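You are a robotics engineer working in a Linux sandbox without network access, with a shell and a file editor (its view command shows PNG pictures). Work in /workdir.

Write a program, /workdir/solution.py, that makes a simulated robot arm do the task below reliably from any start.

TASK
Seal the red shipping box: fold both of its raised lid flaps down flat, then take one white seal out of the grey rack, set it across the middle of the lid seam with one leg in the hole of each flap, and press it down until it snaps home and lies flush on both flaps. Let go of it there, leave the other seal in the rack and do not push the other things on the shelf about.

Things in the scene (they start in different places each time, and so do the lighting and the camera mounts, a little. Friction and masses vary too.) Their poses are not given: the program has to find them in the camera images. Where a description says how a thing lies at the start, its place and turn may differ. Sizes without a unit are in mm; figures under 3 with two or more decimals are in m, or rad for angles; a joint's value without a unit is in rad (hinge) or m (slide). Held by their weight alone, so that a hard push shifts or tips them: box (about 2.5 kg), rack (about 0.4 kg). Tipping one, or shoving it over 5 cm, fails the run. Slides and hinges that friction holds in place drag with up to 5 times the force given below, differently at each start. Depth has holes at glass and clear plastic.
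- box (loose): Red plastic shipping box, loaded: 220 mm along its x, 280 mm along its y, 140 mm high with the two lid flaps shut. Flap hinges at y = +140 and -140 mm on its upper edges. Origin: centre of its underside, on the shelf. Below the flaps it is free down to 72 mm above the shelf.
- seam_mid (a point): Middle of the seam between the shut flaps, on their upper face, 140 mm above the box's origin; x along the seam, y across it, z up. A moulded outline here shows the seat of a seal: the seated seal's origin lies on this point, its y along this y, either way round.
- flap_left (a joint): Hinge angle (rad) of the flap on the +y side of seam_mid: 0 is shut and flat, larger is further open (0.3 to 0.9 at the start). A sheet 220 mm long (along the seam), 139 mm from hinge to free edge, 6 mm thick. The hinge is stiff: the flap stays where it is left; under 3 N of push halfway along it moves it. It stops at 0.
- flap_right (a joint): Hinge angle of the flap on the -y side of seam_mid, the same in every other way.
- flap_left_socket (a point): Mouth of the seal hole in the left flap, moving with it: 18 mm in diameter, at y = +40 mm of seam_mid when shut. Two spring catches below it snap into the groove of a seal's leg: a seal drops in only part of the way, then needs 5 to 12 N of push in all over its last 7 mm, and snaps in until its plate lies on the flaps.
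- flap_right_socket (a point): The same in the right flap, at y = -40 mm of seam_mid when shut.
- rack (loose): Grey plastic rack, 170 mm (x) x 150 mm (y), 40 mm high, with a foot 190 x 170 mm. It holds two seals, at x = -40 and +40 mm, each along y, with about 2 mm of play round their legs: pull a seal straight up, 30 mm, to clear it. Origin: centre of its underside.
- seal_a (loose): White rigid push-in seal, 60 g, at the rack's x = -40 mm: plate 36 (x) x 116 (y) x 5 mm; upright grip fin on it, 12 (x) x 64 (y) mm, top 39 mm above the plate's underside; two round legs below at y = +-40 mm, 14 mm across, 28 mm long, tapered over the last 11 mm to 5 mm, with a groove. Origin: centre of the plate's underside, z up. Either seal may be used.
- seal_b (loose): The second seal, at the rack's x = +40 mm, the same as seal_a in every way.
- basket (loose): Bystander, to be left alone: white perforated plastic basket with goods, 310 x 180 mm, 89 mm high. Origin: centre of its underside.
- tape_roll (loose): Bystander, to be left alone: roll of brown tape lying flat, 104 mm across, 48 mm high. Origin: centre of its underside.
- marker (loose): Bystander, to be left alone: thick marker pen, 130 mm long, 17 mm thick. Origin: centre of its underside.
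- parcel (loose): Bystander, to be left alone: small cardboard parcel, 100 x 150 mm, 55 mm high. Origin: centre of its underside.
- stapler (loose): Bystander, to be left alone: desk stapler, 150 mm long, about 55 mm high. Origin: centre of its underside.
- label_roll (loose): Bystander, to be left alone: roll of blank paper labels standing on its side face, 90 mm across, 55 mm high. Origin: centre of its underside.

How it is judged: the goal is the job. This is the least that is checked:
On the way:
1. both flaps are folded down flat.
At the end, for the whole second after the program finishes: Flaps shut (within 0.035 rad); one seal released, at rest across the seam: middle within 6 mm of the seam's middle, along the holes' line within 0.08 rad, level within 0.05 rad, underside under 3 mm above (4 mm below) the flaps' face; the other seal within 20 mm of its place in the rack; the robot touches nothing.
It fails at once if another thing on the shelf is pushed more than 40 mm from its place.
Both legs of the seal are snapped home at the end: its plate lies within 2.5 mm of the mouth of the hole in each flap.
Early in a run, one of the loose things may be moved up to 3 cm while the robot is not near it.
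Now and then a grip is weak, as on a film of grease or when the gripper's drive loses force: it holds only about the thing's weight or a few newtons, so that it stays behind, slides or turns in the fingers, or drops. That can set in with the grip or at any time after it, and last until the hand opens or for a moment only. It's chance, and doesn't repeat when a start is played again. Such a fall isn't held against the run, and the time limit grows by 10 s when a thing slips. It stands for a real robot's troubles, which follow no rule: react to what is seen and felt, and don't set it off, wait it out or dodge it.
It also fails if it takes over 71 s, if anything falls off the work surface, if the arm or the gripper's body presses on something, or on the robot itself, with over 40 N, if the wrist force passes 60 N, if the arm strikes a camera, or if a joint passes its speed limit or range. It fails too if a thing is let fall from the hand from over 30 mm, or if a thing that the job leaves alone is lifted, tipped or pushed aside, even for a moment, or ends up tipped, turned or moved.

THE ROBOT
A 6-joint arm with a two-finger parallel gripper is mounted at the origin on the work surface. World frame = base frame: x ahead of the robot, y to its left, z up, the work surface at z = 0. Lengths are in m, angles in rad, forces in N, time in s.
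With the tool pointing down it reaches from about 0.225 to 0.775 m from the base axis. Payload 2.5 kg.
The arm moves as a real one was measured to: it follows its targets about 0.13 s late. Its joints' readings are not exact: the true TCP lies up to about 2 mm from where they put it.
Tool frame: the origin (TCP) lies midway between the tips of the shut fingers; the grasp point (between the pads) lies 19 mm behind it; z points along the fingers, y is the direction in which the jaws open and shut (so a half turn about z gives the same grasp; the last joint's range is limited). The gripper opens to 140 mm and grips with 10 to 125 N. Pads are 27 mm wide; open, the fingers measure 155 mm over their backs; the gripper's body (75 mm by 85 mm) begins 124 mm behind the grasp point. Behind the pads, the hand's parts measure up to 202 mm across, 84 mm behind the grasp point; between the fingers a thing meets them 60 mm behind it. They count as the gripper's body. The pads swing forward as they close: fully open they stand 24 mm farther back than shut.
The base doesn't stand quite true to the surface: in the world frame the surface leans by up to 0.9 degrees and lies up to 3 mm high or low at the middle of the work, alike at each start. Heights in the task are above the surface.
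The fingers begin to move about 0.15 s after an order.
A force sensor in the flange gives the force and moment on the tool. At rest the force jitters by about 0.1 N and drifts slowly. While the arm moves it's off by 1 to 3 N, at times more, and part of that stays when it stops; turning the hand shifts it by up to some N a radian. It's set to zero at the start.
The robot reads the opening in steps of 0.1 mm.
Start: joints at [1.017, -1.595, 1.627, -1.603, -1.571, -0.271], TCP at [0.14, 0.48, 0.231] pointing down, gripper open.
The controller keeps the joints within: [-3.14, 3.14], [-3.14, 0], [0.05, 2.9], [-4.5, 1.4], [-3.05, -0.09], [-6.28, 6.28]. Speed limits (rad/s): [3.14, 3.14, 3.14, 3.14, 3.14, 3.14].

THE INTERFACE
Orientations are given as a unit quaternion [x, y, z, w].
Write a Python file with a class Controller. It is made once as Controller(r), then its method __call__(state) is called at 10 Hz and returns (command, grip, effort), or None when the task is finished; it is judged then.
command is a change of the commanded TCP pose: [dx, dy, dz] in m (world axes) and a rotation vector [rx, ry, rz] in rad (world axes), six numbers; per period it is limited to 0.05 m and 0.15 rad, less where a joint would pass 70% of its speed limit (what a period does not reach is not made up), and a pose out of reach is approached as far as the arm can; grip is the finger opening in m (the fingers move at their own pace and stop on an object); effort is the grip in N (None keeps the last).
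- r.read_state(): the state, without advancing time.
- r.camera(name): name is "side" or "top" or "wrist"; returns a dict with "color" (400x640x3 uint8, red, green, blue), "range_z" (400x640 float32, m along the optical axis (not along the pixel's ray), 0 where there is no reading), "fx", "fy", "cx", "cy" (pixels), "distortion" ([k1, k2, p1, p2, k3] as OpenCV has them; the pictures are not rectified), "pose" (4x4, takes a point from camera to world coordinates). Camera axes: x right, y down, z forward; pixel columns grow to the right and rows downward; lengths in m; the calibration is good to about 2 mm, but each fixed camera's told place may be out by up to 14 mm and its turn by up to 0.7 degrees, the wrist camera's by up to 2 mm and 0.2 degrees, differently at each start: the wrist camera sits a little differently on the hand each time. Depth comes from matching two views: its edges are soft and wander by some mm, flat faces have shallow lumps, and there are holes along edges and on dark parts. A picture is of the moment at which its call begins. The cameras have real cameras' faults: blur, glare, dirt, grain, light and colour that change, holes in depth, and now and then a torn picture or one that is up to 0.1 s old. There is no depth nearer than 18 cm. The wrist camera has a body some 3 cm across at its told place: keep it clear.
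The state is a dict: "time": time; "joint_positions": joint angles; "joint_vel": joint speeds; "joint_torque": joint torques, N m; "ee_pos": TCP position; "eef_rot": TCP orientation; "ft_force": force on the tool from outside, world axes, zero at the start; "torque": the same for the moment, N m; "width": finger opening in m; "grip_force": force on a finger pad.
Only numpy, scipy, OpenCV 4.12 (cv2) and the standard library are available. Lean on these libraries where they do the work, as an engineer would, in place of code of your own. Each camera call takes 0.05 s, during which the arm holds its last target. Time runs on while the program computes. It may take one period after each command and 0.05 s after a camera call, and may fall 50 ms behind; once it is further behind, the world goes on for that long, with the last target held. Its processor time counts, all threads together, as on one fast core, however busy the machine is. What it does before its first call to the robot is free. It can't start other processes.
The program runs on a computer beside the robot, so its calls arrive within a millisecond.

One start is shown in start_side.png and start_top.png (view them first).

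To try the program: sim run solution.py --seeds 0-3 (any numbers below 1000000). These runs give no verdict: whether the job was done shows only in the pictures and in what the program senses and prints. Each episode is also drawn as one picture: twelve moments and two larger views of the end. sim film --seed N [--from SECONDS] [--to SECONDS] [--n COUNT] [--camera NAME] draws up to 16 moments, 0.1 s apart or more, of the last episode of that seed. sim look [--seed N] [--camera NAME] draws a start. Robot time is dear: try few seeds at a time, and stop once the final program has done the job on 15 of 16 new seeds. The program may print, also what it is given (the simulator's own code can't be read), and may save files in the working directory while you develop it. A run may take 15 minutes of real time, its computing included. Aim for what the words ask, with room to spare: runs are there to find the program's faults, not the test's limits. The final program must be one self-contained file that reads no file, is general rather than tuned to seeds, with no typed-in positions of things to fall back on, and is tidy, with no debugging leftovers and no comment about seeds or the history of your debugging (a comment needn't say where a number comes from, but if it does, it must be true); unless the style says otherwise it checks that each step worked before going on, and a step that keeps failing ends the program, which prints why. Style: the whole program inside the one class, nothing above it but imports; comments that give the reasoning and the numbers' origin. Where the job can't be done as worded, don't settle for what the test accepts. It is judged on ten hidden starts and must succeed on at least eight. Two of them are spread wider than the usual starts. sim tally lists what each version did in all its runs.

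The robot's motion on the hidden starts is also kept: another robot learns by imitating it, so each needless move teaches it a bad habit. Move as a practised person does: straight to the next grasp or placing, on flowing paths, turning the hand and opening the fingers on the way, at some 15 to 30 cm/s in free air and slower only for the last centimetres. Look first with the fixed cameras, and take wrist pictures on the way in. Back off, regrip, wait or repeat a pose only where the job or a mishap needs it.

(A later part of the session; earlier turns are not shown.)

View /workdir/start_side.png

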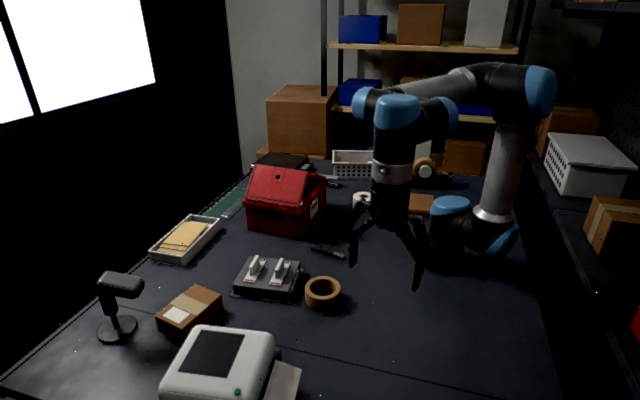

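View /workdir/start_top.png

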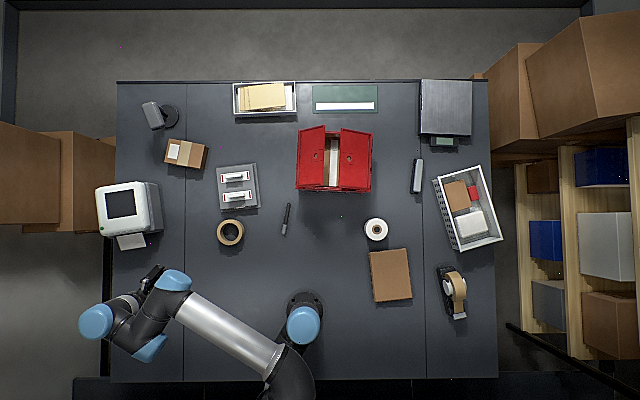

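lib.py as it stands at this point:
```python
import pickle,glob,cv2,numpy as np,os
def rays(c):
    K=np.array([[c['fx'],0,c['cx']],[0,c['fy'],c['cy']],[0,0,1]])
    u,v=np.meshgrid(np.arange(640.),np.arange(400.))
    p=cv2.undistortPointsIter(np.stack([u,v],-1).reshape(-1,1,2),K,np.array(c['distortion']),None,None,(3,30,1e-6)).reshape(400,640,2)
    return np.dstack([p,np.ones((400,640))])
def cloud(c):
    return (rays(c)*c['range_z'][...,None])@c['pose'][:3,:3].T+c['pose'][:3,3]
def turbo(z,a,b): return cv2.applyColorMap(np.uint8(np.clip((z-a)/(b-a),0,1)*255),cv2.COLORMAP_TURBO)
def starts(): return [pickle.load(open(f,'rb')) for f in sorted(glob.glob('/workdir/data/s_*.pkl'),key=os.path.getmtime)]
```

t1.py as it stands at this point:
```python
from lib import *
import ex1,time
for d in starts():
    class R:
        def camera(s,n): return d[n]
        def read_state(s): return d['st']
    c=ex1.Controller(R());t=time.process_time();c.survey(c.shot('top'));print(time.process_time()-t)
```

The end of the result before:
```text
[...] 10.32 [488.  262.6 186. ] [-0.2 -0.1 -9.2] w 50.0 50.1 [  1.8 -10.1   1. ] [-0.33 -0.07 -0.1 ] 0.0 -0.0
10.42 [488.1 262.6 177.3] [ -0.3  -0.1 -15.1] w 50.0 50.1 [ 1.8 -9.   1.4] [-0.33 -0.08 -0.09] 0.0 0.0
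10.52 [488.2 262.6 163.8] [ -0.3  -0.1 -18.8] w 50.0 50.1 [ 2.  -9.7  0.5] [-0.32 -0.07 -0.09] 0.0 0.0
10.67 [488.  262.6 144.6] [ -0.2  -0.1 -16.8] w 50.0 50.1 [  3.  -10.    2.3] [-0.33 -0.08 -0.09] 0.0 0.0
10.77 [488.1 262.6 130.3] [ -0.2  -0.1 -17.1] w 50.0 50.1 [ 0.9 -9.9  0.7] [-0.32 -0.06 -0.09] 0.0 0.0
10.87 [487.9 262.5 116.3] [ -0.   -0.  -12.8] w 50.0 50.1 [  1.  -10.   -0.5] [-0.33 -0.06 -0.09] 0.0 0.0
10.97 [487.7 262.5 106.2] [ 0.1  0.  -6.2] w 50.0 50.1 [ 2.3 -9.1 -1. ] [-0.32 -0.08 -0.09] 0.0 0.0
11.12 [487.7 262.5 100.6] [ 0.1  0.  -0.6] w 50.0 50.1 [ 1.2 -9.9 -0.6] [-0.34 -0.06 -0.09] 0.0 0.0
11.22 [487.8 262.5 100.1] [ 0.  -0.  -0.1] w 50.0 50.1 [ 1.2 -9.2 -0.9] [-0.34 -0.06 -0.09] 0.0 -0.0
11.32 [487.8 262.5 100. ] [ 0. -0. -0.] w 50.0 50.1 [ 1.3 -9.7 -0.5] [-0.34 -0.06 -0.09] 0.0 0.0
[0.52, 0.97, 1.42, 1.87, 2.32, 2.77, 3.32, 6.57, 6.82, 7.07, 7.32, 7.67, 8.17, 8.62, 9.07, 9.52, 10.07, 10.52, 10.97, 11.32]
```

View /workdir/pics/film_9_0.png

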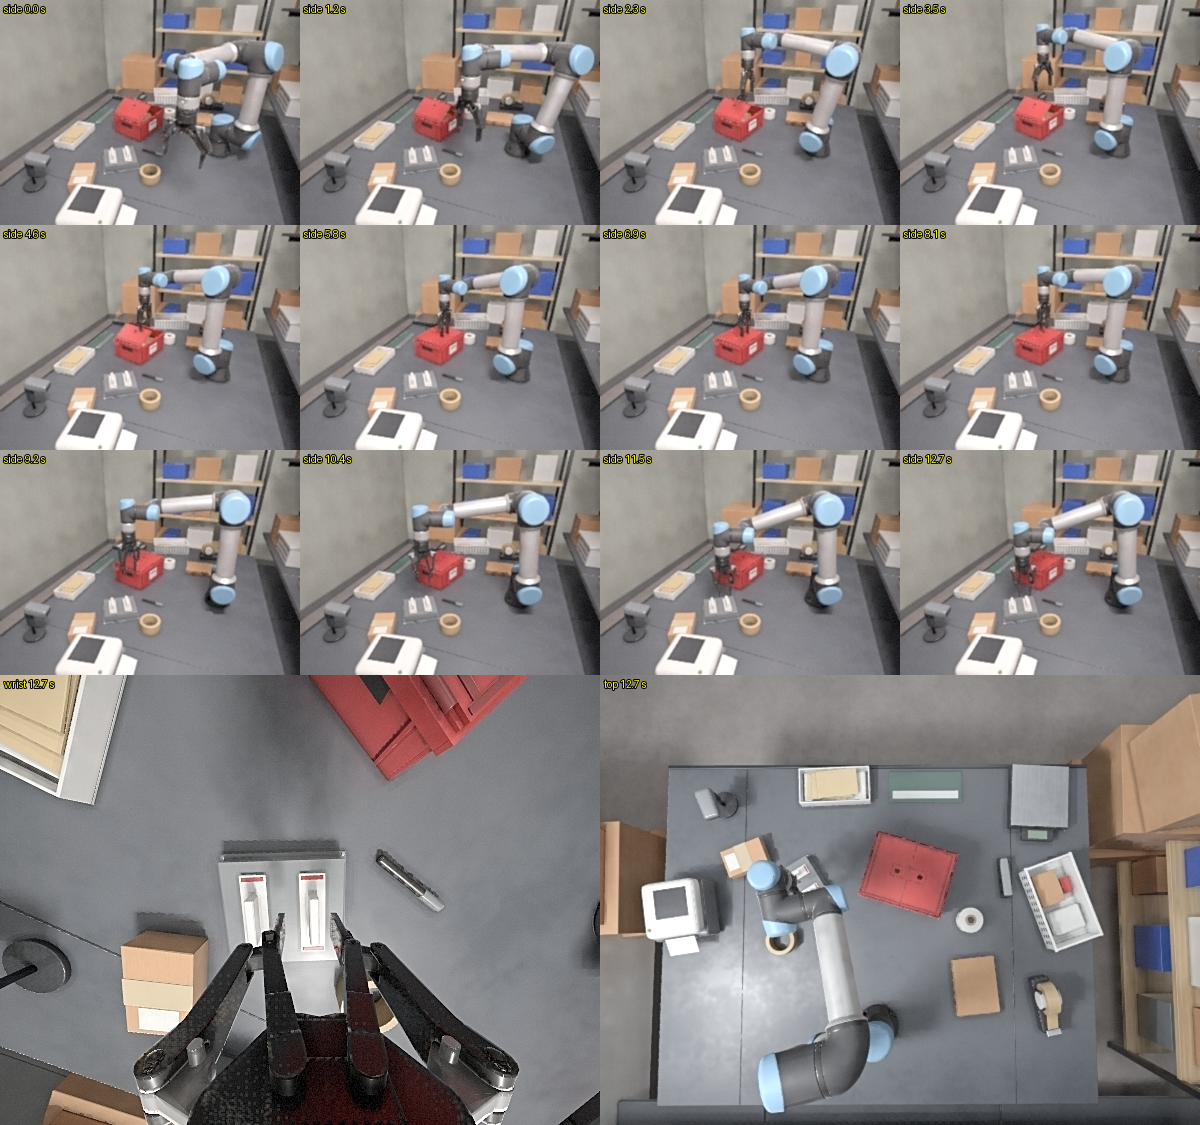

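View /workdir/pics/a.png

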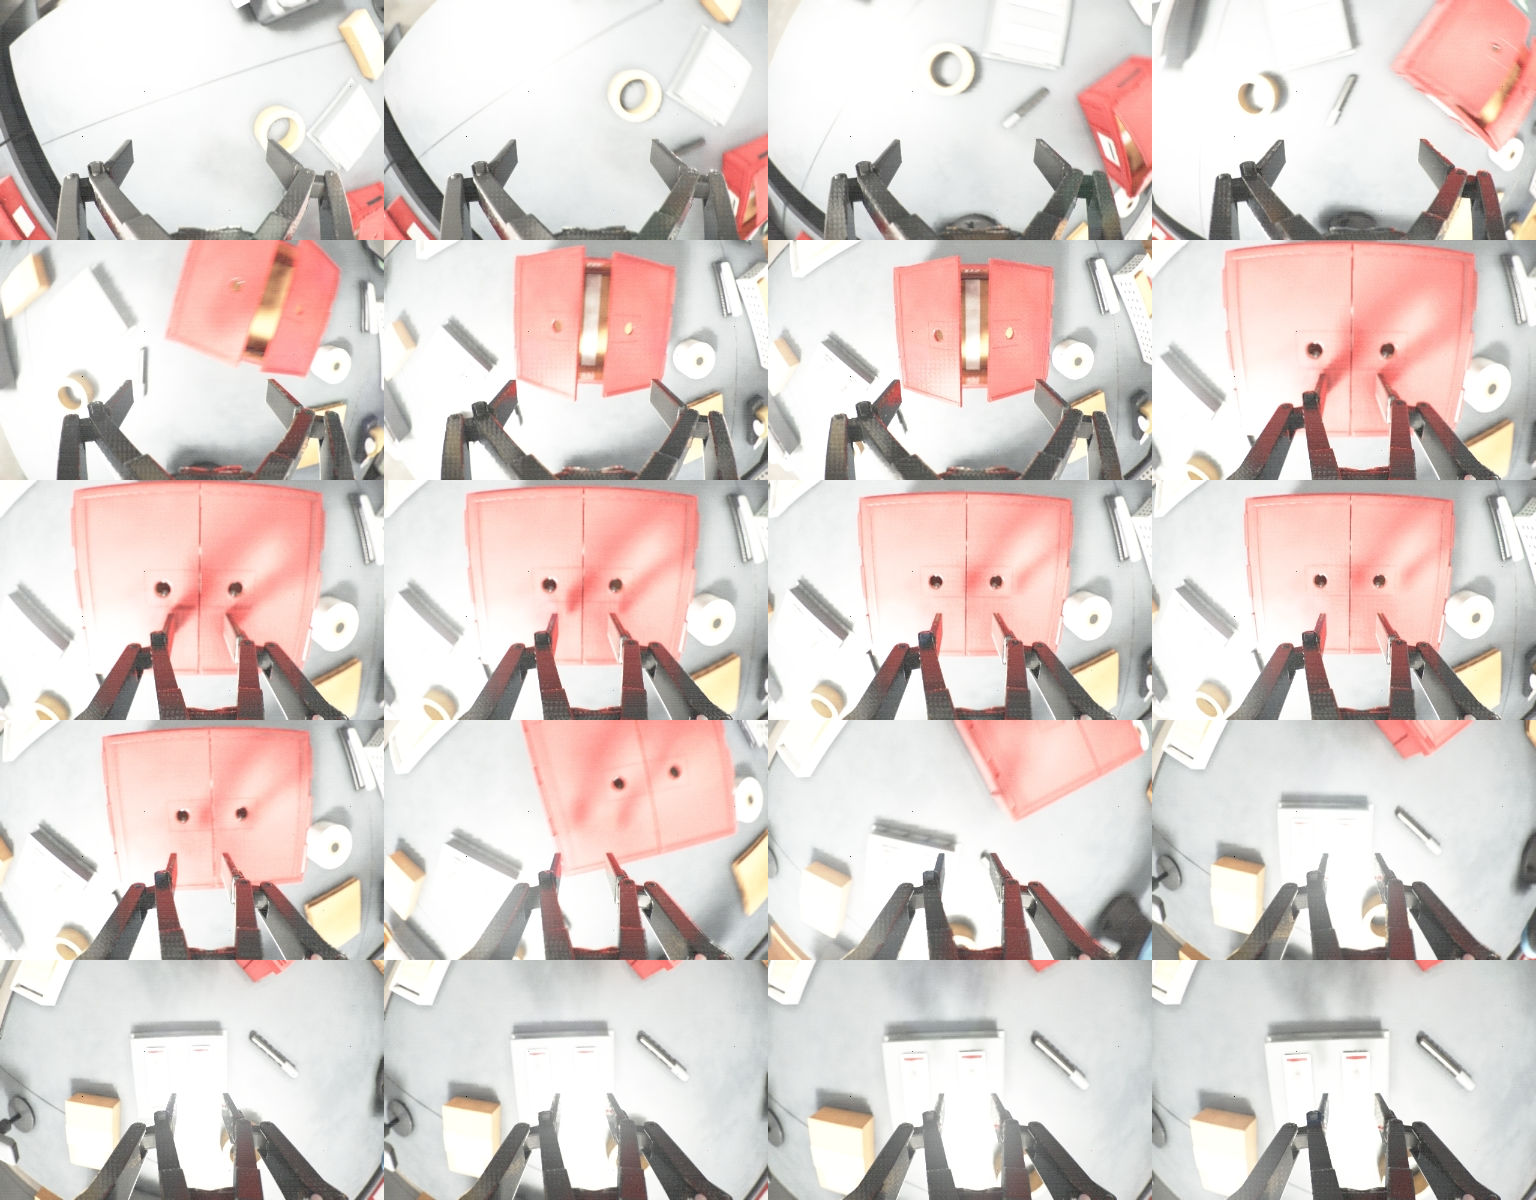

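```bash
cd /workdir; cat > v4.py <<'E'
from lib import *
from scipy.spatial.transform import Rotation as Rot
np.set_printoptions(precision=4,suppress=True,linewidth=200)
log,pics=pickle.load(open('data/e_3653167.pkl','rb'))
w=[(st,c) for n,st,c in pics if n=='wrist']
def plane(p,tols):
    A=np.c_[p[:,:2]-[.5,0],np.ones(len(p))];w=np.array([0,0,np.median(p[:,2])])
    for t in tols:
        k=abs(A@w-p[:,2])<t; w=np.linalg.lstsq(A[k],p[k,2],rcond=None)[0]
    return w,(A@w-p[:,2])[k].std()
for i,(st,c) in enumerate(w):
    P=cloud(c)[40:360,100:540];P=P[c['range_z'][40:360,100:540]>0]
    R=Rot.from_quat(st['eef_rot'])
    lid=P[(abs(P[:,2]-.142)<.01)&(np.hypot(P[:,0]-.55,P[:,1]+.11)<.08)]
    print(i,round(st['time'],2),R.inv().apply(c['pose'][:3,3]-st['ee_pos']),plane(P[abs(P[:,2])<.015],(.01,.005,.003)),(plane(lid,(.005,.003)),np.median(lid[:,2])) if len(lid)>2000 else '')
rows=[]
for i,(a,b) in ((7,(.13,.15)),(12,(.13,.15)),(15,(.03,.09)),(16,(.03,.09)),(18,(.03,.09)),(19,(.03,.09))):
    c=w[i][1];P=cloud(c);z=P[...,2].copy();z[c['range_z']==0]=-1
    s=np.s_[110:290,200:460]
    rows.append(cv2.resize(np.hstack([c['color'][s][...,::-1],turbo(z[s],a,b)]),None,fx=1.8,fy=1.8,interpolation=0))
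cv2.imwrite('pics/a.png',np.hstack([np.vstack(rows[:3]),np.vstack(rows[3:])]))
E
python3 v4.py
```

View /workdir/pics/a.png

```text
0 0.52 [ 0.083  -0.0078 -0.2253] (array([0.0088, 0.0023, 0.0014]), np.float64(0.0009132260906365347)) 
1 0.97 [ 0.083  -0.0078 -0.2253] (array([0.0097, 0.0022, 0.0019]), np.float64(0.0009280642973752682)) 
2 1.42 [ 0.083  -0.0078 -0.2253] (array([0.0109, 0.0017, 0.0026]), np.float64(0.0009457121984238126)) 
3 1.87 [ 0.083  -0.0078 -0.2253] (array([0.0119, 0.0004, 0.0031]), np.float64(0.0009627758976642596)) 
4 2.32 [ 0.083  -0.0078 -0.2253] (array([ 0.0127, -0.0005,  0.0033]), np.float64(0.001001450118604623)) 
5 2.77 [ 0.083  -0.0078 -0.2253] (array([ 0.0127, -0.0011,  0.0032]), np.float64(0.0010095291843506876)) 
6 3.32 [ 0.083  -0.0078 -0.2253] (array([ 0.0132, -0.0013,  0.0033]), np.float64(0.0010066017726063565)) 
7 6.57 [ 0.083  -0.0078 -0.2253] (array([ 0.0124, -0.0014,  0.0032]), np.float64(0.000901333255090024)) ((array([ 0.0122, -0.0012,  0.143 ]), np.float64(0.0007087505454866606)), np.float64(0.143823345322458))
8 6.82 [ 0.083  -0.0078 -0.2253] (array([ 0.013 , -0.0015,  0.0035]), np.float64(0.000880529179864157)) ((array([ 0.0129, -0.0014,  0.1434]), np.float64(0.000712543783085746)), np.float64(0.14424235777115949))
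9 7.07 [ 0.083  -0.0078 -0.2253] (array([ 0.0129, -0.0014,  0.0034]), np.float64(0.0008868486344377406)) ((array([ 0.0128, -0.0012,  0.1433]), np.float64(0.0007198874554897904)), np.float64(0.14415268630748726))
10 7.32 [ 0.083  -0.0078 -0.2253] (array([ 0.0127, -0.0014,  0.0033]), np.float64(0.0009083402398728647)) ((array([ 0.0129, -0.001 ,  0.1433]), np.float64(0.0007391830727174032)), np.float64(0.14407468184783026))
11 7.67 [ 0.083  -0.0078 -0.2253] (array([ 0.0128, -0.0015,  0.0034]), np.float64(0.0009039671562603162)) ((array([ 0.0134, -0.0013,  0.1433]), np.float64(0.000743822530103878)), np.float64(0.1441160126633208))
12 8.17 [ 0.083  -0.0078 -0.2253] (array([ 0.0131, -0.0013,  0.0034]), np.float64(0.0009111437858883117)) ((array([ 0.0134, -0.0006,  0.1433]), np.float64(0.0007481929762282464)), np.float64(0.14410299900443826))
13 8.62 [ 0.083  -0.0078 -0.2253] (array([ 0.0136, -0.0003,  0.0033]), np.float64(0.0008845940714378689)) ((array([ 0.0141, -0.0001,  0.1432]), np.float64(0.0007857918616942911)), np.float64(0.14375473575783232))
14 9.07 [ 0.083  -0.0078 -0.2253] (array([0.0143, 0.0006, 0.003 ]), np.float64(0.0008755750566896688)) 
15 9.52 [ 0.083  -0.0078 -0.2253] (array([0.0148, 0.0013, 0.0027]), np.float64(0.0008897700680253534)) 
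16 10.07 [ 0.083  -0.0078 -0.2253] (array([0.0148, 0.0014, 0.0027]), np.float64(0.0008779528365930599)) 
17 10.52 [ 0.083  -0.0078 -0.2253] (array([0.0147, 0.0014, 0.0026]), np.float64(0.0008535868015773436)) 
18 10.97 [ 0.083  -0.0078 -0.2253] (array([0.0148, 0.0015, 0.0027]), np.float64(0.0008029940551702607)) 
19 11.32 [ 0.083  -0.0078 -0.2253] (array([0.0149, 0.0017, 0.0027]), np.float64(0.0008018456829089145))
```

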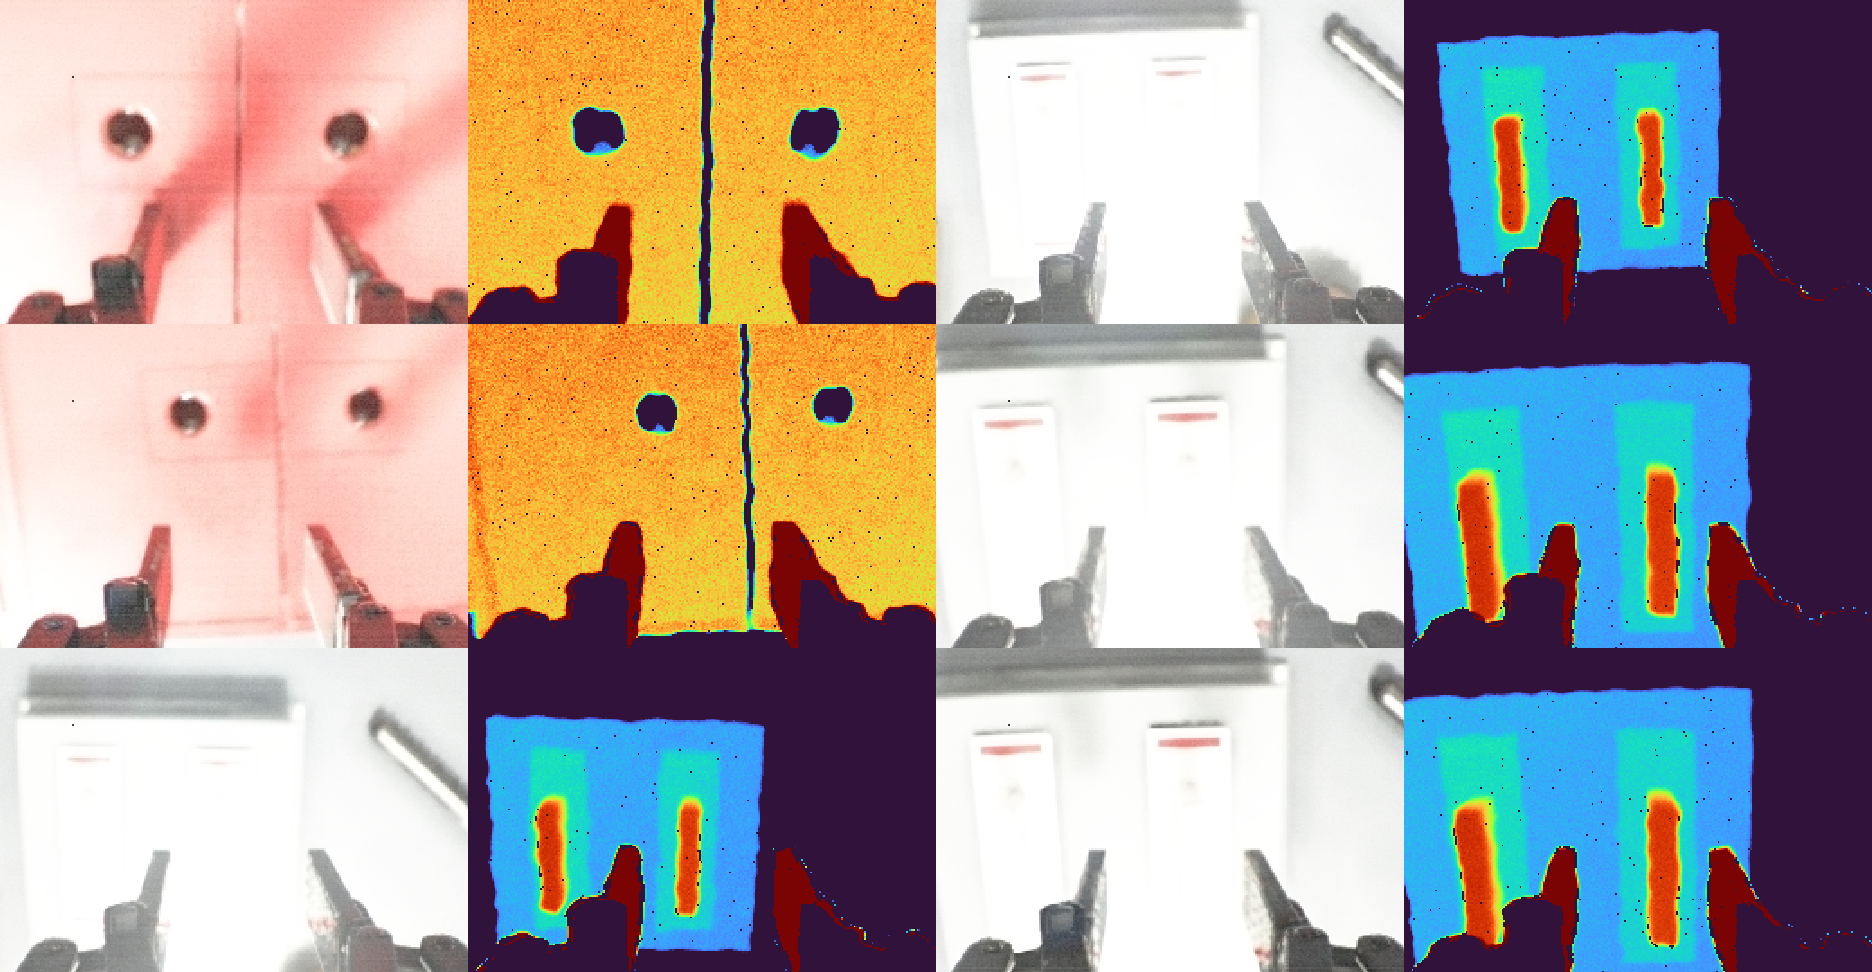

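```bash
cd /workdir; cat > solution.py <<'E'
import cv2
import numpy as np
from scipy.optimize import least_squares
from scipy.spatial.transform import Rotation


class Controller:
    """Folds both flaps of the red box in one stroke, then snaps a seal across the seam.

    The job is a generator that yields one command per period. Poses are 4x4 matrices, in the
    world frame unless said otherwise. The top camera gives rough places; everything that is
    touched is measured again on the way in with the wrist camera's depth, which, unlike its
    colour, does not wash out on white and grey parts.
    """

    class Mishap(Exception):
        """A step did not work, and may be tried again."""

    # Sizes from the task description.
    LID = 0.140            # upper face of the shut flaps above the shelf
    HINGE = 0.140          # seam to hinge
    RACK = 0.040           # rack's upper face above the shelf
    PITCH = 0.040          # seam to hole, seal's middle to leg, rack's middle to seal
    LEG, PLATE, FIN = 0.028, 0.005, 0.039

    DT = 0.1
    SPEED = 0.30           # in free air
    ACCEL = 0.7
    TURN_RATE = 1.35       # under the interface's 0.15 rad per period
    EFFORT = 60.0          # enough for pad friction to carry the push that snaps the seal in
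    PUSH_RADIUS = 0.112    # from the hinge: good leverage, yet 27 mm short of the free edge
    PUSH_OFFSET = 0.040    # along the seam, so that the holes stay free and in the camera's view
    OPENING = 0.050        # round the 12 mm fin, and well short of the other seal
    TIP_GAP = 0.003        # fingertips this near the plate push on it should the pads slide
    HOME_FORCE = 24.0      # twice the most that the catches need

    def __init__(self, r):
        self.r = r
        self.rays = {}
        self.grip = 0.14
        self.command = None      # commanded TCP pose: the sum of all commands so far
        self.shelf = None        # the shelf's plane as (a, b, c): z = a x + b y + c
        self.seat = None         # pose of a seated seal
        self.held = None         # pose of the seal in the tool frame, while it is carried
        self.forces = []
        self.faces = self.seal_faces()
        self.steps = self.job()

    def __call__(self, state):
        self.state = state
        self.forces = self.forces[-3:] + [np.array(state["ft_force"])]
        if self.command is None:
            self.command = self.tcp()
        try:
            return next(self.steps, None)
        except self.Mishap as why:
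            print("giving up:", why)
            return None

    # ------------------------------------------------------------------ geometry

    @staticmethod
    def pose(place=(0, 0, 0), turn=(0, 0, 0)):
        pose = np.eye(4)
        pose[:3, :3] = Rotation.from_rotvec(turn).as_matrix()
        pose[:3, 3] = place
        return pose

    @staticmethod
    def local(pose, points):
        return (points - pose[:3, 3]) @ pose[:3, :3]

    @staticmethod
    def difference(a, b):
        """The shift and rotation vector, in world axes, that take pose a to pose b."""
        turn = Rotation.from_matrix(b[:3, :3] @ a[:3, :3].T).as_rotvec()
        return np.r_[b[:3, 3] - a[:3, 3], turn]

    def moved(self, pose, change):
        result = self.pose(pose[:3, 3] + change[:3], change[3:])
        result[:3, :3] = result[:3, :3] @ pose[:3, :3]
        return result

    def tcp(self):
        return self.pose(self.state["ee_pos"], Rotation.from_quat(self.state["eef_rot"]).as_rotvec())

    def height(self, points):
        return points[..., 2] - points[..., :2] @ self.shelf[:2] - self.shelf[2]

    def standing(self, xy, height, yaw):
        """A pose square to the (leaning) shelf."""
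        a, b, c = self.shelf
        return self.pose((*xy, a * xy[0] + b * xy[1] + c), (b, -a, 0)) @ self.pose((0, 0, height), (0, 0, yaw))

    def raised(self, point, height):
        return np.r_[point[:2], point[2] - self.height(point) + height]

    @staticmethod
    def tip_setback(width):
        """How far the fingertips stand behind the TCP: a 100 mm link fitted to the task's
        0 mm when shut and 24 mm when open."""
        return 0.1 * (np.sqrt(1 - 0.05 ** 2) - np.sqrt(1 - (width / 0.2 - 0.05) ** 2))

    @staticmethod
    def fit_plane(points, plane, tolerances):
        terms = np.c_[points[:, :2], np.ones(len(points))]
        for tolerance in tolerances:
            near = abs(terms @ plane - points[:, 2]) < tolerance
            if near.sum() < 50:
                break
            plane = np.linalg.lstsq(terms[near], points[near, 2], rcond=None)[0]
        return plane

    # ------------------------------------------------------------------ seeing

    def picture(self, name):
        """A camera's picture, with a world point ("xyz") and a flag ("valid") for each pixel."""
        view = self.r.camera(name)
        if name not in self.rays:
            # The lens is smooth, so every fourth pixel is undistorted and the rest interpolated.
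            matrix = np.array([[view["fx"], 0, view["cx"]], [0, view["fy"], view["cy"]], [0, 0, 1]])
            pixels = np.dstack(np.meshgrid(np.arange(1.5, 640, 4), np.arange(1.5, 400, 4)))
            flat = cv2.undistortPointsIter(pixels.reshape(-1, 1, 2), matrix, np.array(view["distortion"]),
                                           None, None, (cv2.TERM_CRITERIA_COUNT, 20, 0))
            flat = cv2.resize(flat.reshape(100, 160, 2), (640, 400))
            self.rays[name] = np.dstack([flat, np.ones((400, 640))]).astype(np.float32)
        view["rays"] = self.rays[name]
        view["xyz"] = cv2.transform(view["rays"] * view["range_z"][..., None], view["pose"][:3])
        view["valid"] = view["range_z"] > 0
        return view

    def look(self, level=False):
        """A wrist picture, with "scene" flagging the pixels that are not the fingers.

        With level, the shelf's plane is taken from it; the hand must then not be rising or
        sinking fast. Otherwise the points are set on the known plane, which cancels the error
        of a late picture taken on the way up or down.
        """
        view = self.picture("wrist")
        view["tool"] = self.tcp()
        sample = view["xyz"][40:360:5, 100:540:5][view["valid"][40:360:5, 100:540:5]].astype(float)
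        heights = self.height(sample)
        counts, edges = np.histogram(heights, 30, (-0.03, 0.03))
        offset = edges[counts.argmax()] + 0.001
        if level:
            self.shelf = self.fit_plane(sample, self.shelf + (0, 0, offset), (0.008, 0.004, 0.0025))
            offset = 0.0
        elif counts.max() > 100:
            offset = np.median(heights[abs(heights - offset) < 0.004])
        else:
            offset = 0.0
        in_tool = cv2.transform(view["xyz"], np.linalg.inv(view["tool"])[:3])
        fingers = (abs(in_tool[..., 0]) < 0.022) & (in_tool[..., 2] < 0.004) & (
            abs(abs(in_tool[..., 1]) - self.state["width"] / 2 - 0.008) < 0.016)
        view["in_tool"] = in_tool
        view["scene"] = view["valid"] & ~fingers
        view["xyz"][..., 2] -= offset
        view["height"] = self.height(view["xyz"])
        return view

    def survey(self):
        """Rough box (see fit_flaps) and rack (x, y, yaw) from the top camera, or None."""
        view = self.picture("top")
        points, colour = view["xyz"][view["valid"]], view["color"][view["valid"]]
        corner, cell, shape = np.array([0.1, -0.7]), 0.005, (170, 280)     # all that the arm reaches
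        index = np.floor((points[:, :2] - corner) / cell).astype(int)
        keep = (index >= 0).all(1) & (index < shape).all(1) & (abs(points[:, 2] - 0.12) < 0.18)
        points, colour, index = points[keep].astype(float), colour[keep].astype(float), index[keep]
        low = points[points[:, 2] < 0.04][::7]
        self.shelf = self.fit_plane(low, np.array([0, 0, np.median(low[:, 2])]), (0.02, 0.01, 0.006))
        heights = self.height(points)
        index = np.ravel_multi_index(index.T, shape)

        def summed(values):
            total = np.bincount(index, values, shape[0] * shape[1]).reshape(shape)
            return cv2.GaussianBlur(total.astype(np.float32), (3, 3), 0.6)

        count = summed(None) + 1e-6

        # The box is the largest red thing at lid height; the dilation bridges the gap between its flaps.
        red = (colour[:, 0] > 1.2 * colour[:, 1:].max(1)) & (heights > self.LID - 0.025)
        mask = cv2.morphologyEx(np.uint8(summed(red) / count > 0.5), cv2.MORPH_OPEN, np.ones((3, 3)))
        if mask.sum() < 600:
            return None
        labels = cv2.connectedComponents(cv2.dilate(mask, np.ones((23, 23))))[1] * mask
        cells = np.argwhere(labels == 1 + np.bincount(labels.ravel())[1:].argmax())
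        centre, sides, angle = cv2.minAreaRect(np.float32(corner + (cells + 0.5) * cell))
        yaw = np.radians(angle) + (np.pi / 2 if sides[0] > sides[1] else 0)
        yaw = (yaw + np.pi / 2) % np.pi - np.pi / 2
        box = self.fit_flaps(points, np.array([*centre, yaw, 0.6, 0.6]))

        # The rack is the best match for its relief together with its two white plates.
        relief = np.clip(summed(heights) / count, 0, 0.09)
        white = summed(colour.min(1)) / count
        u, v = np.mgrid[-22:23, -22:23] * cell
        best = (0, None)
        for yaw in np.arange(-np.pi / 2, np.pi / 2, np.pi / 24):
            x, y = abs(u * np.cos(yaw) + v * np.sin(yaw)), abs(v * np.cos(yaw) - u * np.sin(yaw))
            body = (x < 0.085) & (y < 0.075)
            plates = (abs(x - self.PITCH) < 0.018) & (y < 0.058)
            fins = (abs(x - self.PITCH) < 0.006) & (y < 0.032)
            model = np.float32(body * self.RACK + plates * self.PLATE + fins * (self.FIN - self.PLATE))
            score = cv2.matchTemplate(relief, cv2.GaussianBlur(model, (5, 5), 1), cv2.TM_CCOEFF_NORMED)
            score += 0.5 * cv2.matchTemplate(white, np.float32(plates - body * plates.sum() / body.sum()),
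                                             cv2.TM_CCOEFF_NORMED)
            at = np.unravel_index(score.argmax(), score.shape)
            if score[at] > best[0]:
                best = (score[at], np.r_[corner + (np.array(at) + 22.5) * cell, yaw])
        return (box, best[1]) if box is not None and best[0] > 0.9 else None

    def fit_flaps(self, points, box):
        """Refines box = (x, y, yaw, left flap's angle, right flap's angle); None if it does not fit."""
        points = points[(self.height(points) > self.LID - 0.012) & (self.height(points) < 0.27)]
        points = points[np.hypot(*(points[:, :2] - box[:2]).T) < 0.24]
        points = points[::max(1, len(points) // 1200)].astype(float)
        rise = self.height(points) - self.LID

        def on_flaps(box):
            """Each point along the seam, from its hinge, and off its flap's face; and its side."""
            x, y = ((points[:, :2] - box[:2]) @ self.pose(turn=(0, 0, box[2]))[:2, :2]).T
            angle, run = np.where(y > 0, box[3], box[4]), self.HINGE - abs(y)
            return x, run * np.cos(angle) + rise * np.sin(angle), rise * np.cos(angle) - run * np.sin(angle), y > 0

        for tolerance in (0.05, 0.015, 0.006):
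            x, radius, off, _ = on_flaps(box)
            use = (abs(x) < 0.1 + tolerance) & (abs(radius - 0.08) < 0.055) & (abs(off) < tolerance)
            if use.sum() < 200:
                return None
            # The faces say nothing about a shift along the seam, so only the one across it is free.
            free = np.r_[[[-np.sin(box[2]), np.cos(box[2]), 0, 0, 0]], np.eye(5)[2:]]
            fit = least_squares(lambda p: on_flaps(box + p @ free)[2][use], np.zeros(4), loss="soft_l1",
                                f_scale=0.002, x_scale=(0.01, 0.1, 0.1, 0.1), max_nfev=5)
            box = box + fit.x @ free
        x, radius, off, left = on_flaps(box)
        use = (abs(radius - 0.08) < 0.055) & (abs(off) < 0.005)
        if min((use & left).sum(), (use & ~left).sum()) < 60:
            return None
        ends = np.percentile(x[use], (1, 99))
        if abs(ends[1] - ends[0] - 0.21) < 0.03:       # both ends of the 220 mm flaps are in view
            box[:2] += ends.mean() * np.array([np.cos(box[2]), np.sin(box[2])])
        return box

    def find_seat(self, view, guess):
        """The seat's pose from the two holes in the shut lid, or None."""
        eye = self.local(guess, view["pose"][:3, 3])
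        rays = cv2.transform(view["rays"], guess[:3, :3].T @ view["pose"][:3, :3])
        on_lid = eye[:2] - rays[..., :2] * (eye[2] / np.minimum(rays[..., 2:], -0.1))
        # A hole reads as too deep or not at all; the opening wipes out the seam and specks.
        deep = ~view["valid"] | (view["height"] < self.LID - 0.003)
        deep = cv2.morphologyEx(np.uint8(deep), cv2.MORPH_OPEN, cv2.getStructuringElement(cv2.MORPH_ELLIPSE, (7, 7)))
        _, labels, stats, _ = cv2.connectedComponentsWithStats(deep)
        holes = []
        for label, (u, v, w, h, area) in enumerate(stats):
            if 80 < area < 1500:
                spot = on_lid[v:v + h, u:u + w][labels[v:v + h, u:u + w] == label]
                radii = 2 * np.sqrt(np.linalg.eigvalsh(np.cov(spot.T)))
                if abs(radii - 0.009).max() < 0.003 and np.hypot(*spot.mean(0)) < 0.11:
                    holes.append(spot.mean(0))
        for a in holes:
            for b in holes:
                span = a - b
                if abs(np.hypot(*span) - 2 * self.PITCH) < 0.003 and span[1] > 0.07:
                    return guess @ self.pose((*(a + b) / 2, 0), (0, 0, np.arctan2(-span[0], span[1])))
        return None

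    def flap_angles(self, view):
        """Both flaps' slopes, for nearly shut flaps."""
        x, y, z = self.local(self.seat, view["xyz"][::2, ::2][view["scene"][::2, ::2]]).T
        angles = []
        for side in (y, -y):
            use = (abs(x) < 0.09) & (abs(x) > 0.025) & (side > 0.01) & (side < 0.12) & (abs(z - 0.01) < 0.018)
            angles.append(-np.polyfit(side[use], z[use], 1)[0] if use.sum() > 100 else np.inf)
        return np.array(angles)

    def seal_faces(self):
        """The seal as rectangles (low corners, high corners, normals), its legs taken as square."""
        blocks = [((-0.018, -0.058, 0), (0.018, 0.058, self.PLATE)),
                  ((-0.006, -0.032, self.PLATE), (0.006, 0.032, self.FIN))]
        blocks += [((-0.006, y - 0.006, -0.024), (0.006, y + 0.006, 0)) for y in (-self.PITCH, self.PITCH)]
        faces = []
        for block in np.array(blocks):
            for axis in range(3):
                for end in range(2):
                    face = block.copy()
                    face[:, axis] = block[end, axis]
                    faces.append((*face, np.eye(3)[axis] * (2 * end - 1)))
        return np.array(faces).transpose(1, 0, 2)

    def seal_offsets(self, points, seal, eye):
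        """Points in the seal's frame, and their offsets from the nearest face that the eye can see."""
        low, high, normal = self.faces
        seen = ((self.local(seal, eye) - low) * normal).sum(1) > 0
        points = self.local(seal, points)
        offsets = points[:, None] - np.clip(points[:, None], low[seen], high[seen])
        nearest = np.einsum("ijk,ijk->ij", offsets, offsets).argmin(1)
        return points, offsets[np.arange(len(points)), nearest]

    def fit_seal(self, points, seal, eye, scales=(0.01, 0.005, 0.002, 0.001), free=(1, 1, 1, 1, 1, 1)):
        """Iterative closest point fit of a seal's pose, along and about those of its own axes
        that are free. Also gives the share of the points that lie on it."""
        points = points[::max(1, len(points) // 500)].astype(float)
        for scale in np.repeat(scales, 3):
            at, offsets = self.seal_offsets(points, seal, eye)
            distance = np.linalg.norm(offsets, axis=1) + 1e-9
            direction = offsets / distance[:, None]
            slope = np.c_[direction, np.cross(at, direction)] * free
            weighted = slope.T / (1 + (distance / scale) ** 2) ** 2
            step = np.linalg.solve(weighted @ slope + np.diag([0.5] * 3 + [2e-4] * 3), weighted @ distance)
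            seal = seal @ self.pose(step[:3], step[3:])
        return seal, np.mean(distance < 0.002)

    def find_upright(self, view, guess):
        """The upright seal nearest to the guess, found by the top of its fin, or None."""
        base = self.height(guess[:3, 3])
        near = view["scene"] & (abs(view["xyz"][..., :2] - guess[:2, 3]).max(2) < 0.15)
        tops = near & (abs(view["height"] - base - self.FIN - 0.002) < 0.008)
        _, labels, stats, _ = cv2.connectedComponentsWithStats(np.uint8(tops))
        points = view["xyz"][near & (view["height"] > base + self.PLATE / 2)]
        fins = [self.local(guess, view["xyz"][labels == k])[:, :2] for k in np.flatnonzero(stats[:, 4] > 200)[1:]]
        for fin in sorted(fins, key=lambda fin: np.hypot(*fin.mean(0))):
            spread, axes = np.linalg.eigh(np.cov(fin.T))
            width, length = np.sqrt(12 * spread)
            if width > 0.018 or abs(length - 0.062) > 0.012:
                continue
            seal = guess @ self.pose((*fin.mean(0), 0), (0, 0, -np.arctan(axes[0, 1] / axes[1, 1])))
            own = points[(abs(self.local(seal, points)) < (0.024, 0.064, 0.06)).all(1)]
            seal, share = self.fit_seal(own, seal, view["pose"][:3, 3], (0.003, 0.0015), (1, 1, 1, 0, 0, 1))
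            if share > 0.7:
                return seal
        return None

    def find_held(self, view):
        """The carried seal's pose in the tool frame, from its end that shows before the pads, or None."""
        x, y, z = np.moveaxis(view["in_tool"], 2, 0)
        own = view["valid"] & (x > 0.019) & (x < 0.09) & (abs(y) < 0.024) & (abs(z) < 0.06) & (
            (view["height"] > self.LID + 0.008) | (view["height"] > self.height(view["tool"][:3, 3]) - 0.04))
        if own.sum() < 300:
            return None
        eye = self.local(view["tool"], view["pose"][:3, 3])
        # Flat pads leave it free only to slide between them and to turn about their normal.
        held, share = self.fit_seal(view["in_tool"][own], self.held, eye, free=(1, 1, 1, 1, 0, 0))
        print("held", self.difference(self.held, held).round(4), share, own.sum())
        return held if share > 0.6 else None

    # ------------------------------------------------------------------ moving

    def tick(self, target=None):
        """One period's command towards a pose."""
        change = np.zeros(6) if target is None else self.difference(self.command, target)
        change /= max(1, np.linalg.norm(change[:3]) / 0.045, np.linalg.norm(change[3:]) / 0.149)
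        self.command = self.moved(self.command, change)
        yield change, self.grip, self.EFFORT
        if self.held is not None and self.state["width"] < 0.007:
            raise self.Mishap("the seal has left the fingers")

    def settle(self, periods=3):
        """Waits out the arm's lag."""
        for _ in range(periods):
            yield from self.tick()

    def plot(self, corners, goal, turn=(0.0, 0.0), start=(0.0, SPEED), finish=(0.0, SPEED), end_speed=0.0):
        """Plans a flowing path to the goal pose, for advance to follow.

        corners: (point, distance before it, distance after it) over which each is rounded off.
        turn: lengths at the start and at the end over which the hand does not turn.
        start, finish: (length, speed limit) at the two ends.
        """
        nodes = [self.command[:3, 3]] + [corner[0] for corner in corners] + [goal[:3, 3]]
        line, t = [nodes[0]], np.linspace(0, 1, 40)[:, None]
        for k, (point, before, after) in enumerate(corners, 1):
            legs = []
            for other, cut in ((k - 1, before), (k + 1, after)):
                leg, most = nodes[other] - point, 1.0 if other in (0, len(nodes) - 1) else 0.5
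                legs.append(leg * min(most, cut / (np.linalg.norm(leg) + 1e-9)))
            line.extend(point + legs[0] * (1 - t) ** 2 + legs[1] * t ** 2)
        line = np.array(line + [nodes[-1]])
        along = np.r_[0, np.cumsum(np.linalg.norm(np.diff(line, axis=0), axis=1) + 1e-7)]
        s, ds = np.linspace(0, along[-1], 300, retstep=True)
        line = np.column_stack([np.interp(s, along, axis) for axis in line.T])

        # The turn gathers and loses pace over the first and last quarter of its stretch.
        rotation = self.difference(self.command, goal)[3:]
        first, last = min(turn[0], 0.3 * s[-1]), s[-1] - min(turn[1], 0.5 * s[-1])
        pace = np.clip(4 * np.minimum(s - first, last - s) / (last - first), 0, 1)
        pace /= pace.sum()

        bend = np.linalg.norm(np.gradient(np.gradient(line, ds, axis=0), ds, axis=0), axis=1)
        speed = np.minimum(self.SPEED, np.sqrt(1.5 * self.ACCEL / (bend + 1e-6)))
        speed = np.minimum(speed, self.TURN_RATE * ds / (pace * np.linalg.norm(rotation) + 1e-9))
        speed = np.minimum(speed, np.where(s < start[0], start[1], np.inf))
        speed = np.minimum(speed, np.where(s[-1] - s < finish[0], finish[1], np.inf))
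        speed[0], speed[-1] = 0.0, end_speed
        speed = np.sqrt((speed ** 2 + 2 * self.ACCEL * abs(s[:, None] - s)).min(1))
        self.times = np.r_[0, np.cumsum(2 * ds / (speed[1:] + speed[:-1]))]
        # Each row: the change from the goal, and the length of path that is left.
        self.track = np.c_[line - line[-1], np.outer(np.cumsum(pace) - 1, rotation), s[-1] - s]
        self.goal, self.clock, self.left = goal, 0.0, s[-1]
        self.owed, self.paying = np.zeros(6), 0.0

    def retarget(self, goal):
        """Moves the planned path's goal; advance blends the correction in."""
        self.owed = self.owed + self.difference(goal, self.goal)
        self.goal, self.paying = goal, 0.0

    def advance(self, until=0.0, each=None):
        """Follows the planned path until only that length of it is left."""
        while self.left > until or (until == 0 and abs(self.owed).max() > 0.0005):
            # A large correction slows the progress, so that it is made before the hand arrives.
            self.clock += self.DT / (1 + (np.linalg.norm(self.owed[:3]) / 0.025) ** 2)
            self.paying = min(0.7, self.paying + 0.22)
            self.owed = self.owed * (1 - self.paying)
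            *change, self.left = [np.interp(self.clock, self.times, column) for column in self.track.T]
            if each:
                each()
            yield from self.tick(self.moved(self.moved(self.goal, np.array(change)), self.owed))

    def shift(self, change):
        yield from self.tick(self.moved(self.command, np.r_[change, 0, 0, 0]))

    def rise(self, distance):
        self.plot([], self.moved(self.command, np.r_[0, 0, distance, 0, 0, 0]))
        yield from self.advance()

    def force_zero(self):
        """The sensor's offset changes with every move, so it is read afresh just before a contact."""
        return np.median(self.forces, axis=0)

    # ------------------------------------------------------------------ the job

    def job(self):
        for _ in range(3):
            found = self.survey()
            if found:
                break
            yield from self.settle(1)
        else:
            raise self.Mishap("the top camera does not show the box and the rack")
        box, rack = found
        yield from self.fold_flaps(box)

        # Of the two seals, the one nearer the base is the easier reach.
        seal = min((self.standing(rack[:2], self.RACK, rack[2]) @ self.pose((x, 0, 0))
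                    for x in (-self.PITCH, self.PITCH)), key=lambda seal: np.hypot(*seal[:2, 3]))
        yield from self.pick(seal)
        yield from self.carry()
        yield from self.insert()
        yield from self.release()

    def fold_flaps(self, box):
        """Puts one finger on each flap and closes the hand while it sinks, so that both
        fingertips follow their flaps' arcs instead of scraping along them."""
        tips = np.linspace(0, self.PUSH_RADIUS * np.sin(0.9), 20)
        widths = np.minimum(0.14, 2 * (self.HINGE - np.sqrt(self.PUSH_RADIUS ** 2 - tips ** 2)))
        levels = self.LID + tips - self.tip_setback(widths)

        def stroke_end(box):
            # 2 mm short of the lid, which is about how well its height is known.
            return self.standing(box[:2], levels[0] + 0.002, box[2]) @ self.pose((-self.PUSH_OFFSET, 0, 0), (np.pi, 0, 0))

        def follow_arcs():
            # The fingers lag more than the arm, so they are ordered for where it goes next.
            self.grip = float(np.interp(self.height(self.goal[:3, 3]) + self.left, levels, widths))

        goal = stroke_end(box)
        edge = self.HINGE * np.sin(max(box[3:]))             # the higher free edge above the lid
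        stroke = edge + 0.05
        self.plot([(self.raised(goal[:3, 3], self.LID + stroke), 0.10, 0.05)], goal,
                  turn=(0, stroke), finish=(0.8 * edge, 0.11), end_speed=0.012)
        seen = False
        for left in (stroke + 0.05, stroke - 0.02):
            yield from self.advance(left)
            view = self.look(level=not seen)
            better = self.fit_flaps(view["xyz"][::3, ::3][view["scene"][::3, ::3]], box)
            print("box", box.round(4), better.round(4), self.shelf.round(4))
            if better is not None:
                box, seen = better, True
                self.retarget(stroke_end(box))
        if not seen:
            raise self.Mishap("the wrist camera does not show the flaps")
        yield from self.advance(0.006, follow_arcs)
        drag = self.force_zero()[2]                          # includes the hinges' friction
        yield from self.advance(0, follow_arcs)
        while self.state["ft_force"][2] < drag + 6 and self.height(self.command[:3, 3]) > levels[0] - 0.009:
            yield from self.shift((0, 0, -0.001))
        print("touch", self.height(self.tcp()[:3, 3]) - levels[0], drag, self.state["ft_force"])
        yield from self.shift((0, 0, 0.002))
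        view = self.look(level=True)
        guess = self.standing(box[:2], self.LID, box[2])
        self.seat = self.find_seat(view, guess)
        print("seat", self.difference(guess, self.seat).round(4), self.flap_angles(view), self.shelf.round(4))

    def grasp_on(self, seal):
        """The tool's pose on a seal's fin, the camera on the side of the seal's +y."""
        return seal @ self.pose((0, 0, self.PLATE + self.TIP_GAP), (0, 0, np.pi / 2)) @ self.pose(turn=(np.pi, 0, 0))

    def pick(self, seal):
        # The camera is to lead on the way to the box, where it must see the holes past the seal.
        flip = self.pose(turn=(0, 0, np.pi))
        heading = self.seat[:3, 3] - seal[:3, 3]
        if seal[:3, 1] @ heading < 0:
            seal = seal @ flip
        if self.seat[:3, 1] @ heading < 0:
            self.seat = self.seat @ flip
        goal, over = self.grasp_on(seal), self.LID + 0.045
        drop = over - self.height(goal[:3, 3])
        self.plot([(self.raised(self.command[:3, 3], over), 0.035, 0.06), (self.raised(goal[:3, 3], over), 0.08, 0.06)],
                  goal, turn=(0.015, drop - 0.02), finish=(0.03, 0.10))
        yield from self.advance(self.left - 0.02)
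        self.grip = self.OPENING
        for left in (drop - 0.02, 0.075):
            yield from self.advance(left)
            better = self.find_upright(self.look(), seal)
            print("seal", None if better is None else self.difference(seal, better).round(4))
            if better is not None:
                seal = better
                self.retarget(self.grasp_on(seal))
        yield from self.advance(0.01)
        self.grip = 0.0
        yield from self.advance()
        for _ in range(12):
            yield from self.tick()
            if self.state["grip_force"] > 0.5 * self.EFFORT:
                break
        self.held = np.linalg.inv(self.command) @ seal

    def carry(self):
        def entry():
            return self.seat @ self.pose((0, 0, self.LEG + 0.003)) @ np.linalg.inv(self.held)

        goal = entry()
        over = self.height(goal[:3, 3]) + 0.03
        self.plot([(self.raised(self.command[:3, 3], over), 0.08, 0.06), (self.raised(goal[:3, 3], over), 0.06, 0.022)],
                  goal, turn=(0.06, 0.03), start=(0.025, 0.12), end_speed=0.02)
        yield from self.advance(0.165)
        view = self.look()
        seat = self.find_seat(view, self.seat)
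        print("seat2", None if seat is None else self.difference(self.seat, seat).round(4))
        if seat is not None:
            self.seat = seat
        self.find_held(view)
        self.retarget(entry())
        yield from self.advance(0.03)
        self.find_held(self.look())
        yield from self.advance()

    def insert(self):
        zero, up = self.force_zero(), self.seat[:3, 2]
        for _ in range(60):
            force = self.state["ft_force"] - zero
            push = force @ up
            gap = self.local(self.seat, (self.tcp() @ self.held)[:3, 3])[2]
            print("  gap %.1f" % (gap * 1e3), force.round(1))
            if push > self.HOME_FORCE - 2:
                break
            step = np.interp(gap, (0.003, 0.012, 0.022, 0.026), (0.0012, 0.004, 0.004, 0.002))
            side = force - push * up
            side *= max(0, 1 - 3 / (np.linalg.norm(side) + 1e-9))
            yield from self.shift(side * 4e-5 - up * step * np.clip(1.2 - push / self.HOME_FORCE, 0.2, 1))

    def release(self):
        self.held, self.grip = None, 0.04
        yield from self.shift(self.seat[:3, 2] * 0.001)
        yield from self.settle(2)
        yield from self.rise(0.06)
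        view = self.look()
        seal = self.find_upright(view, self.seat)
        print("end", None if seal is None else self.difference(self.seat, seal).round(4))
E
cat > devtail.py <<'E'

import pickle as _pk, os as _os
_Base = Controller
class _R:
    def __init__(s, r, pics): s.r=r; s.pics=pics
    def read_state(s): return s.r.read_state()
    def camera(s, n):
        st=s.r.read_state(); c=s.r.camera(n); s.pics.append((n,st,dict(c))); return c
class Controller(_Base):
    def __init__(s, r):
        np.set_printoptions(precision=4,suppress=True,linewidth=200)
        s._pics=[]; s._log=[]; super().__init__(_R(r,s._pics))
    def __call__(s, st):
        try: o=s._hook(st)
        except Exception:
            import traceback; print(traceback.format_exc()); o=None
        s._log.append((st,s.command.copy(),s.grip))
        if o is None:
            tag='%d'%abs(s._pics[0][2]['pose'][0,3]*1e7); print('tag',tag,'t',round(st['time'],2))
            _pk.dump((s._log,s._pics,s.seat,s.shelf),open('/workdir/data/r_%s.pkl'%tag,'wb'))
        return o
    def _hook(s,st): return super().__call__(st)
E
cat > t1.py <<'E'
from lib import *
import solution,time
np.set_printoptions(precision=4,suppress=True,linewidth=200)
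class R:
    def camera(s,n): return dict(s.c)
r=R()
for d in starts():
    r.c=d['top'];c=solution.Controller(r);t=time.process_time();print(c.survey(),time.process_time()-t)
log,pics=pickle.load(open('data/e_3653167.pkl','rb'))
r.c=pics[0][2];box,rack=c.survey()
w=[(st,c) for n,st,c in pics if n=='wrist']
for i,(st,p) in enumerate(w):
    r.c=p;c.state=st;t=time.process_time()
    if i<3: continue
    v=c.look(level=i in(3,4,5,6,7));t1=time.process_time()
    if i<7: o=c.fit_flaps(v["xyz"][::3, ::3][v["scene"][::3, ::3]], box)
    elif i<14:
        g=c.standing(box[:2],.14,box[2]);s=c.find_seat(v,g);c.seat=s;o=None if s is None else (c.difference(g,s),c.flap_angles(v))
    else:
        g=c.standing(rack[:2],.04,rack[2])@c.pose((-.04,0,0));s=c.find_upright(v,g);o=None if s is None else c.difference(g,s)
    print(i,o,round(t1-t,3),round(time.process_time()-t1,3))
E
OMP_NUM_THREADS=1 python3 t1.py
```

```text
(array([ 0.5411, -0.0911, -0.2986,  0.6233,  0.4816]), array([0.5225, 0.2825, 0.5236])) 0.4310981410000001
(array([0.5396, 0.1635, 0.0328, 0.701 , 0.73  ]), array([ 0.6175, -0.2525,  0.    ])) 0.3561722970000001
(array([ 0.6279, -0.1876, -0.2353,  0.7106,  0.511 ]), array([ 0.6375,  0.2325, -0.1309])) 0.3495721650000001
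(array([0.4784, 0.2743, 0.2791, 0.5096, 0.4247]), array([ 0.5075, -0.2225,  0.    ])) 0.3191228820000003
(array([ 0.615 , -0.0903, -0.2569,  0.8595,  0.4086]), array([0.4875, 0.2475, 0.    ])) 0.3502133650000001
(array([ 0.5966,  0.097 , -0.135 ,  0.7642,  0.6806]), array([ 0.5575, -0.2325,  0.2618])) 0.3678499729999998
(array([ 0.5242, -0.1189, -0.0689,  0.4202,  0.8012]), array([0.4925, 0.2275, 0.2618])) 0.36841781299999976
(array([ 0.4464,  0.2795, -0.1368,  0.5958,  0.7149]), array([ 0.5825, -0.0425, -0.1309])) 0.3800456969999999
3 [ 0.529  -0.091  -0.2873  0.626   0.4844] 0.046 0.041
4 [ 0.5324 -0.0925 -0.2887  0.6275  0.4844] 0.022 0.036
5 [ 0.5355 -0.0938 -0.2881  0.629   0.4851] 0.018 0.037
6 [ 0.5382 -0.111  -0.2873  0.6306  0.4839] 0.026 0.043
7 (array([-0.0017, -0.02  ,  0.    , -0.0001,  0.    ,  0.0103]), array([-0.0003, -0.0009])) 0.017 0.04
8 (array([-0.0016, -0.0201,  0.    , -0.0001,  0.    ,  0.0074]), array([ 0.0007, -0.0008])) 0.016 0.036
9 (array([-0.0017, -0.0198,  0.    , -0.0001,  0.    ,  0.0047]), array([0.0009, 0.0009])) 0.021 0.039
10 (array([-0.0015, -0.0199,  0.    , -0.0001,  0.    ,  0.0117]), array([0.0013, 0.0005])) 0.02 0.041
11 (array([-0.0011, -0.0202,  0.    , -0.0002,  0.    ,  0.0137]), array([ 0.0016, -0.0004])) 0.016 0.04
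12 (array([-0.0012, -0.0194,  0.    , -0.0001,  0.    ,  0.0098]), array([-0.001 ,  0.0041])) 0.019 0.057
13 (array([-0.0012, -0.0184,  0.    , -0.0002,  0.    ,  0.0167]), array([-0.0025,  0.0005])) 0.032 0.043
14 [ 0.0555  0.0444  0.0007 -0.0002  0.      0.0194] 0.022 0.053
15 [-0.0121  0.0028 -0.0001 -0.0003  0.      0.028 ] 0.023 0.049
16 [-0.0128  0.0029 -0.0002 -0.0004  0.0001  0.0373] 0.022 0.045
17 [-0.0127  0.0026 -0.0001 -0.0004  0.      0.0332] 0.026 0.051
18 [-0.0132  0.0028 -0.0001 -0.0003  0.      0.028 ] 0.021 0.047
19 [-0.013   0.0021 -0.0002 -0.0002  0.      0.0176] 0.023 0.05
```

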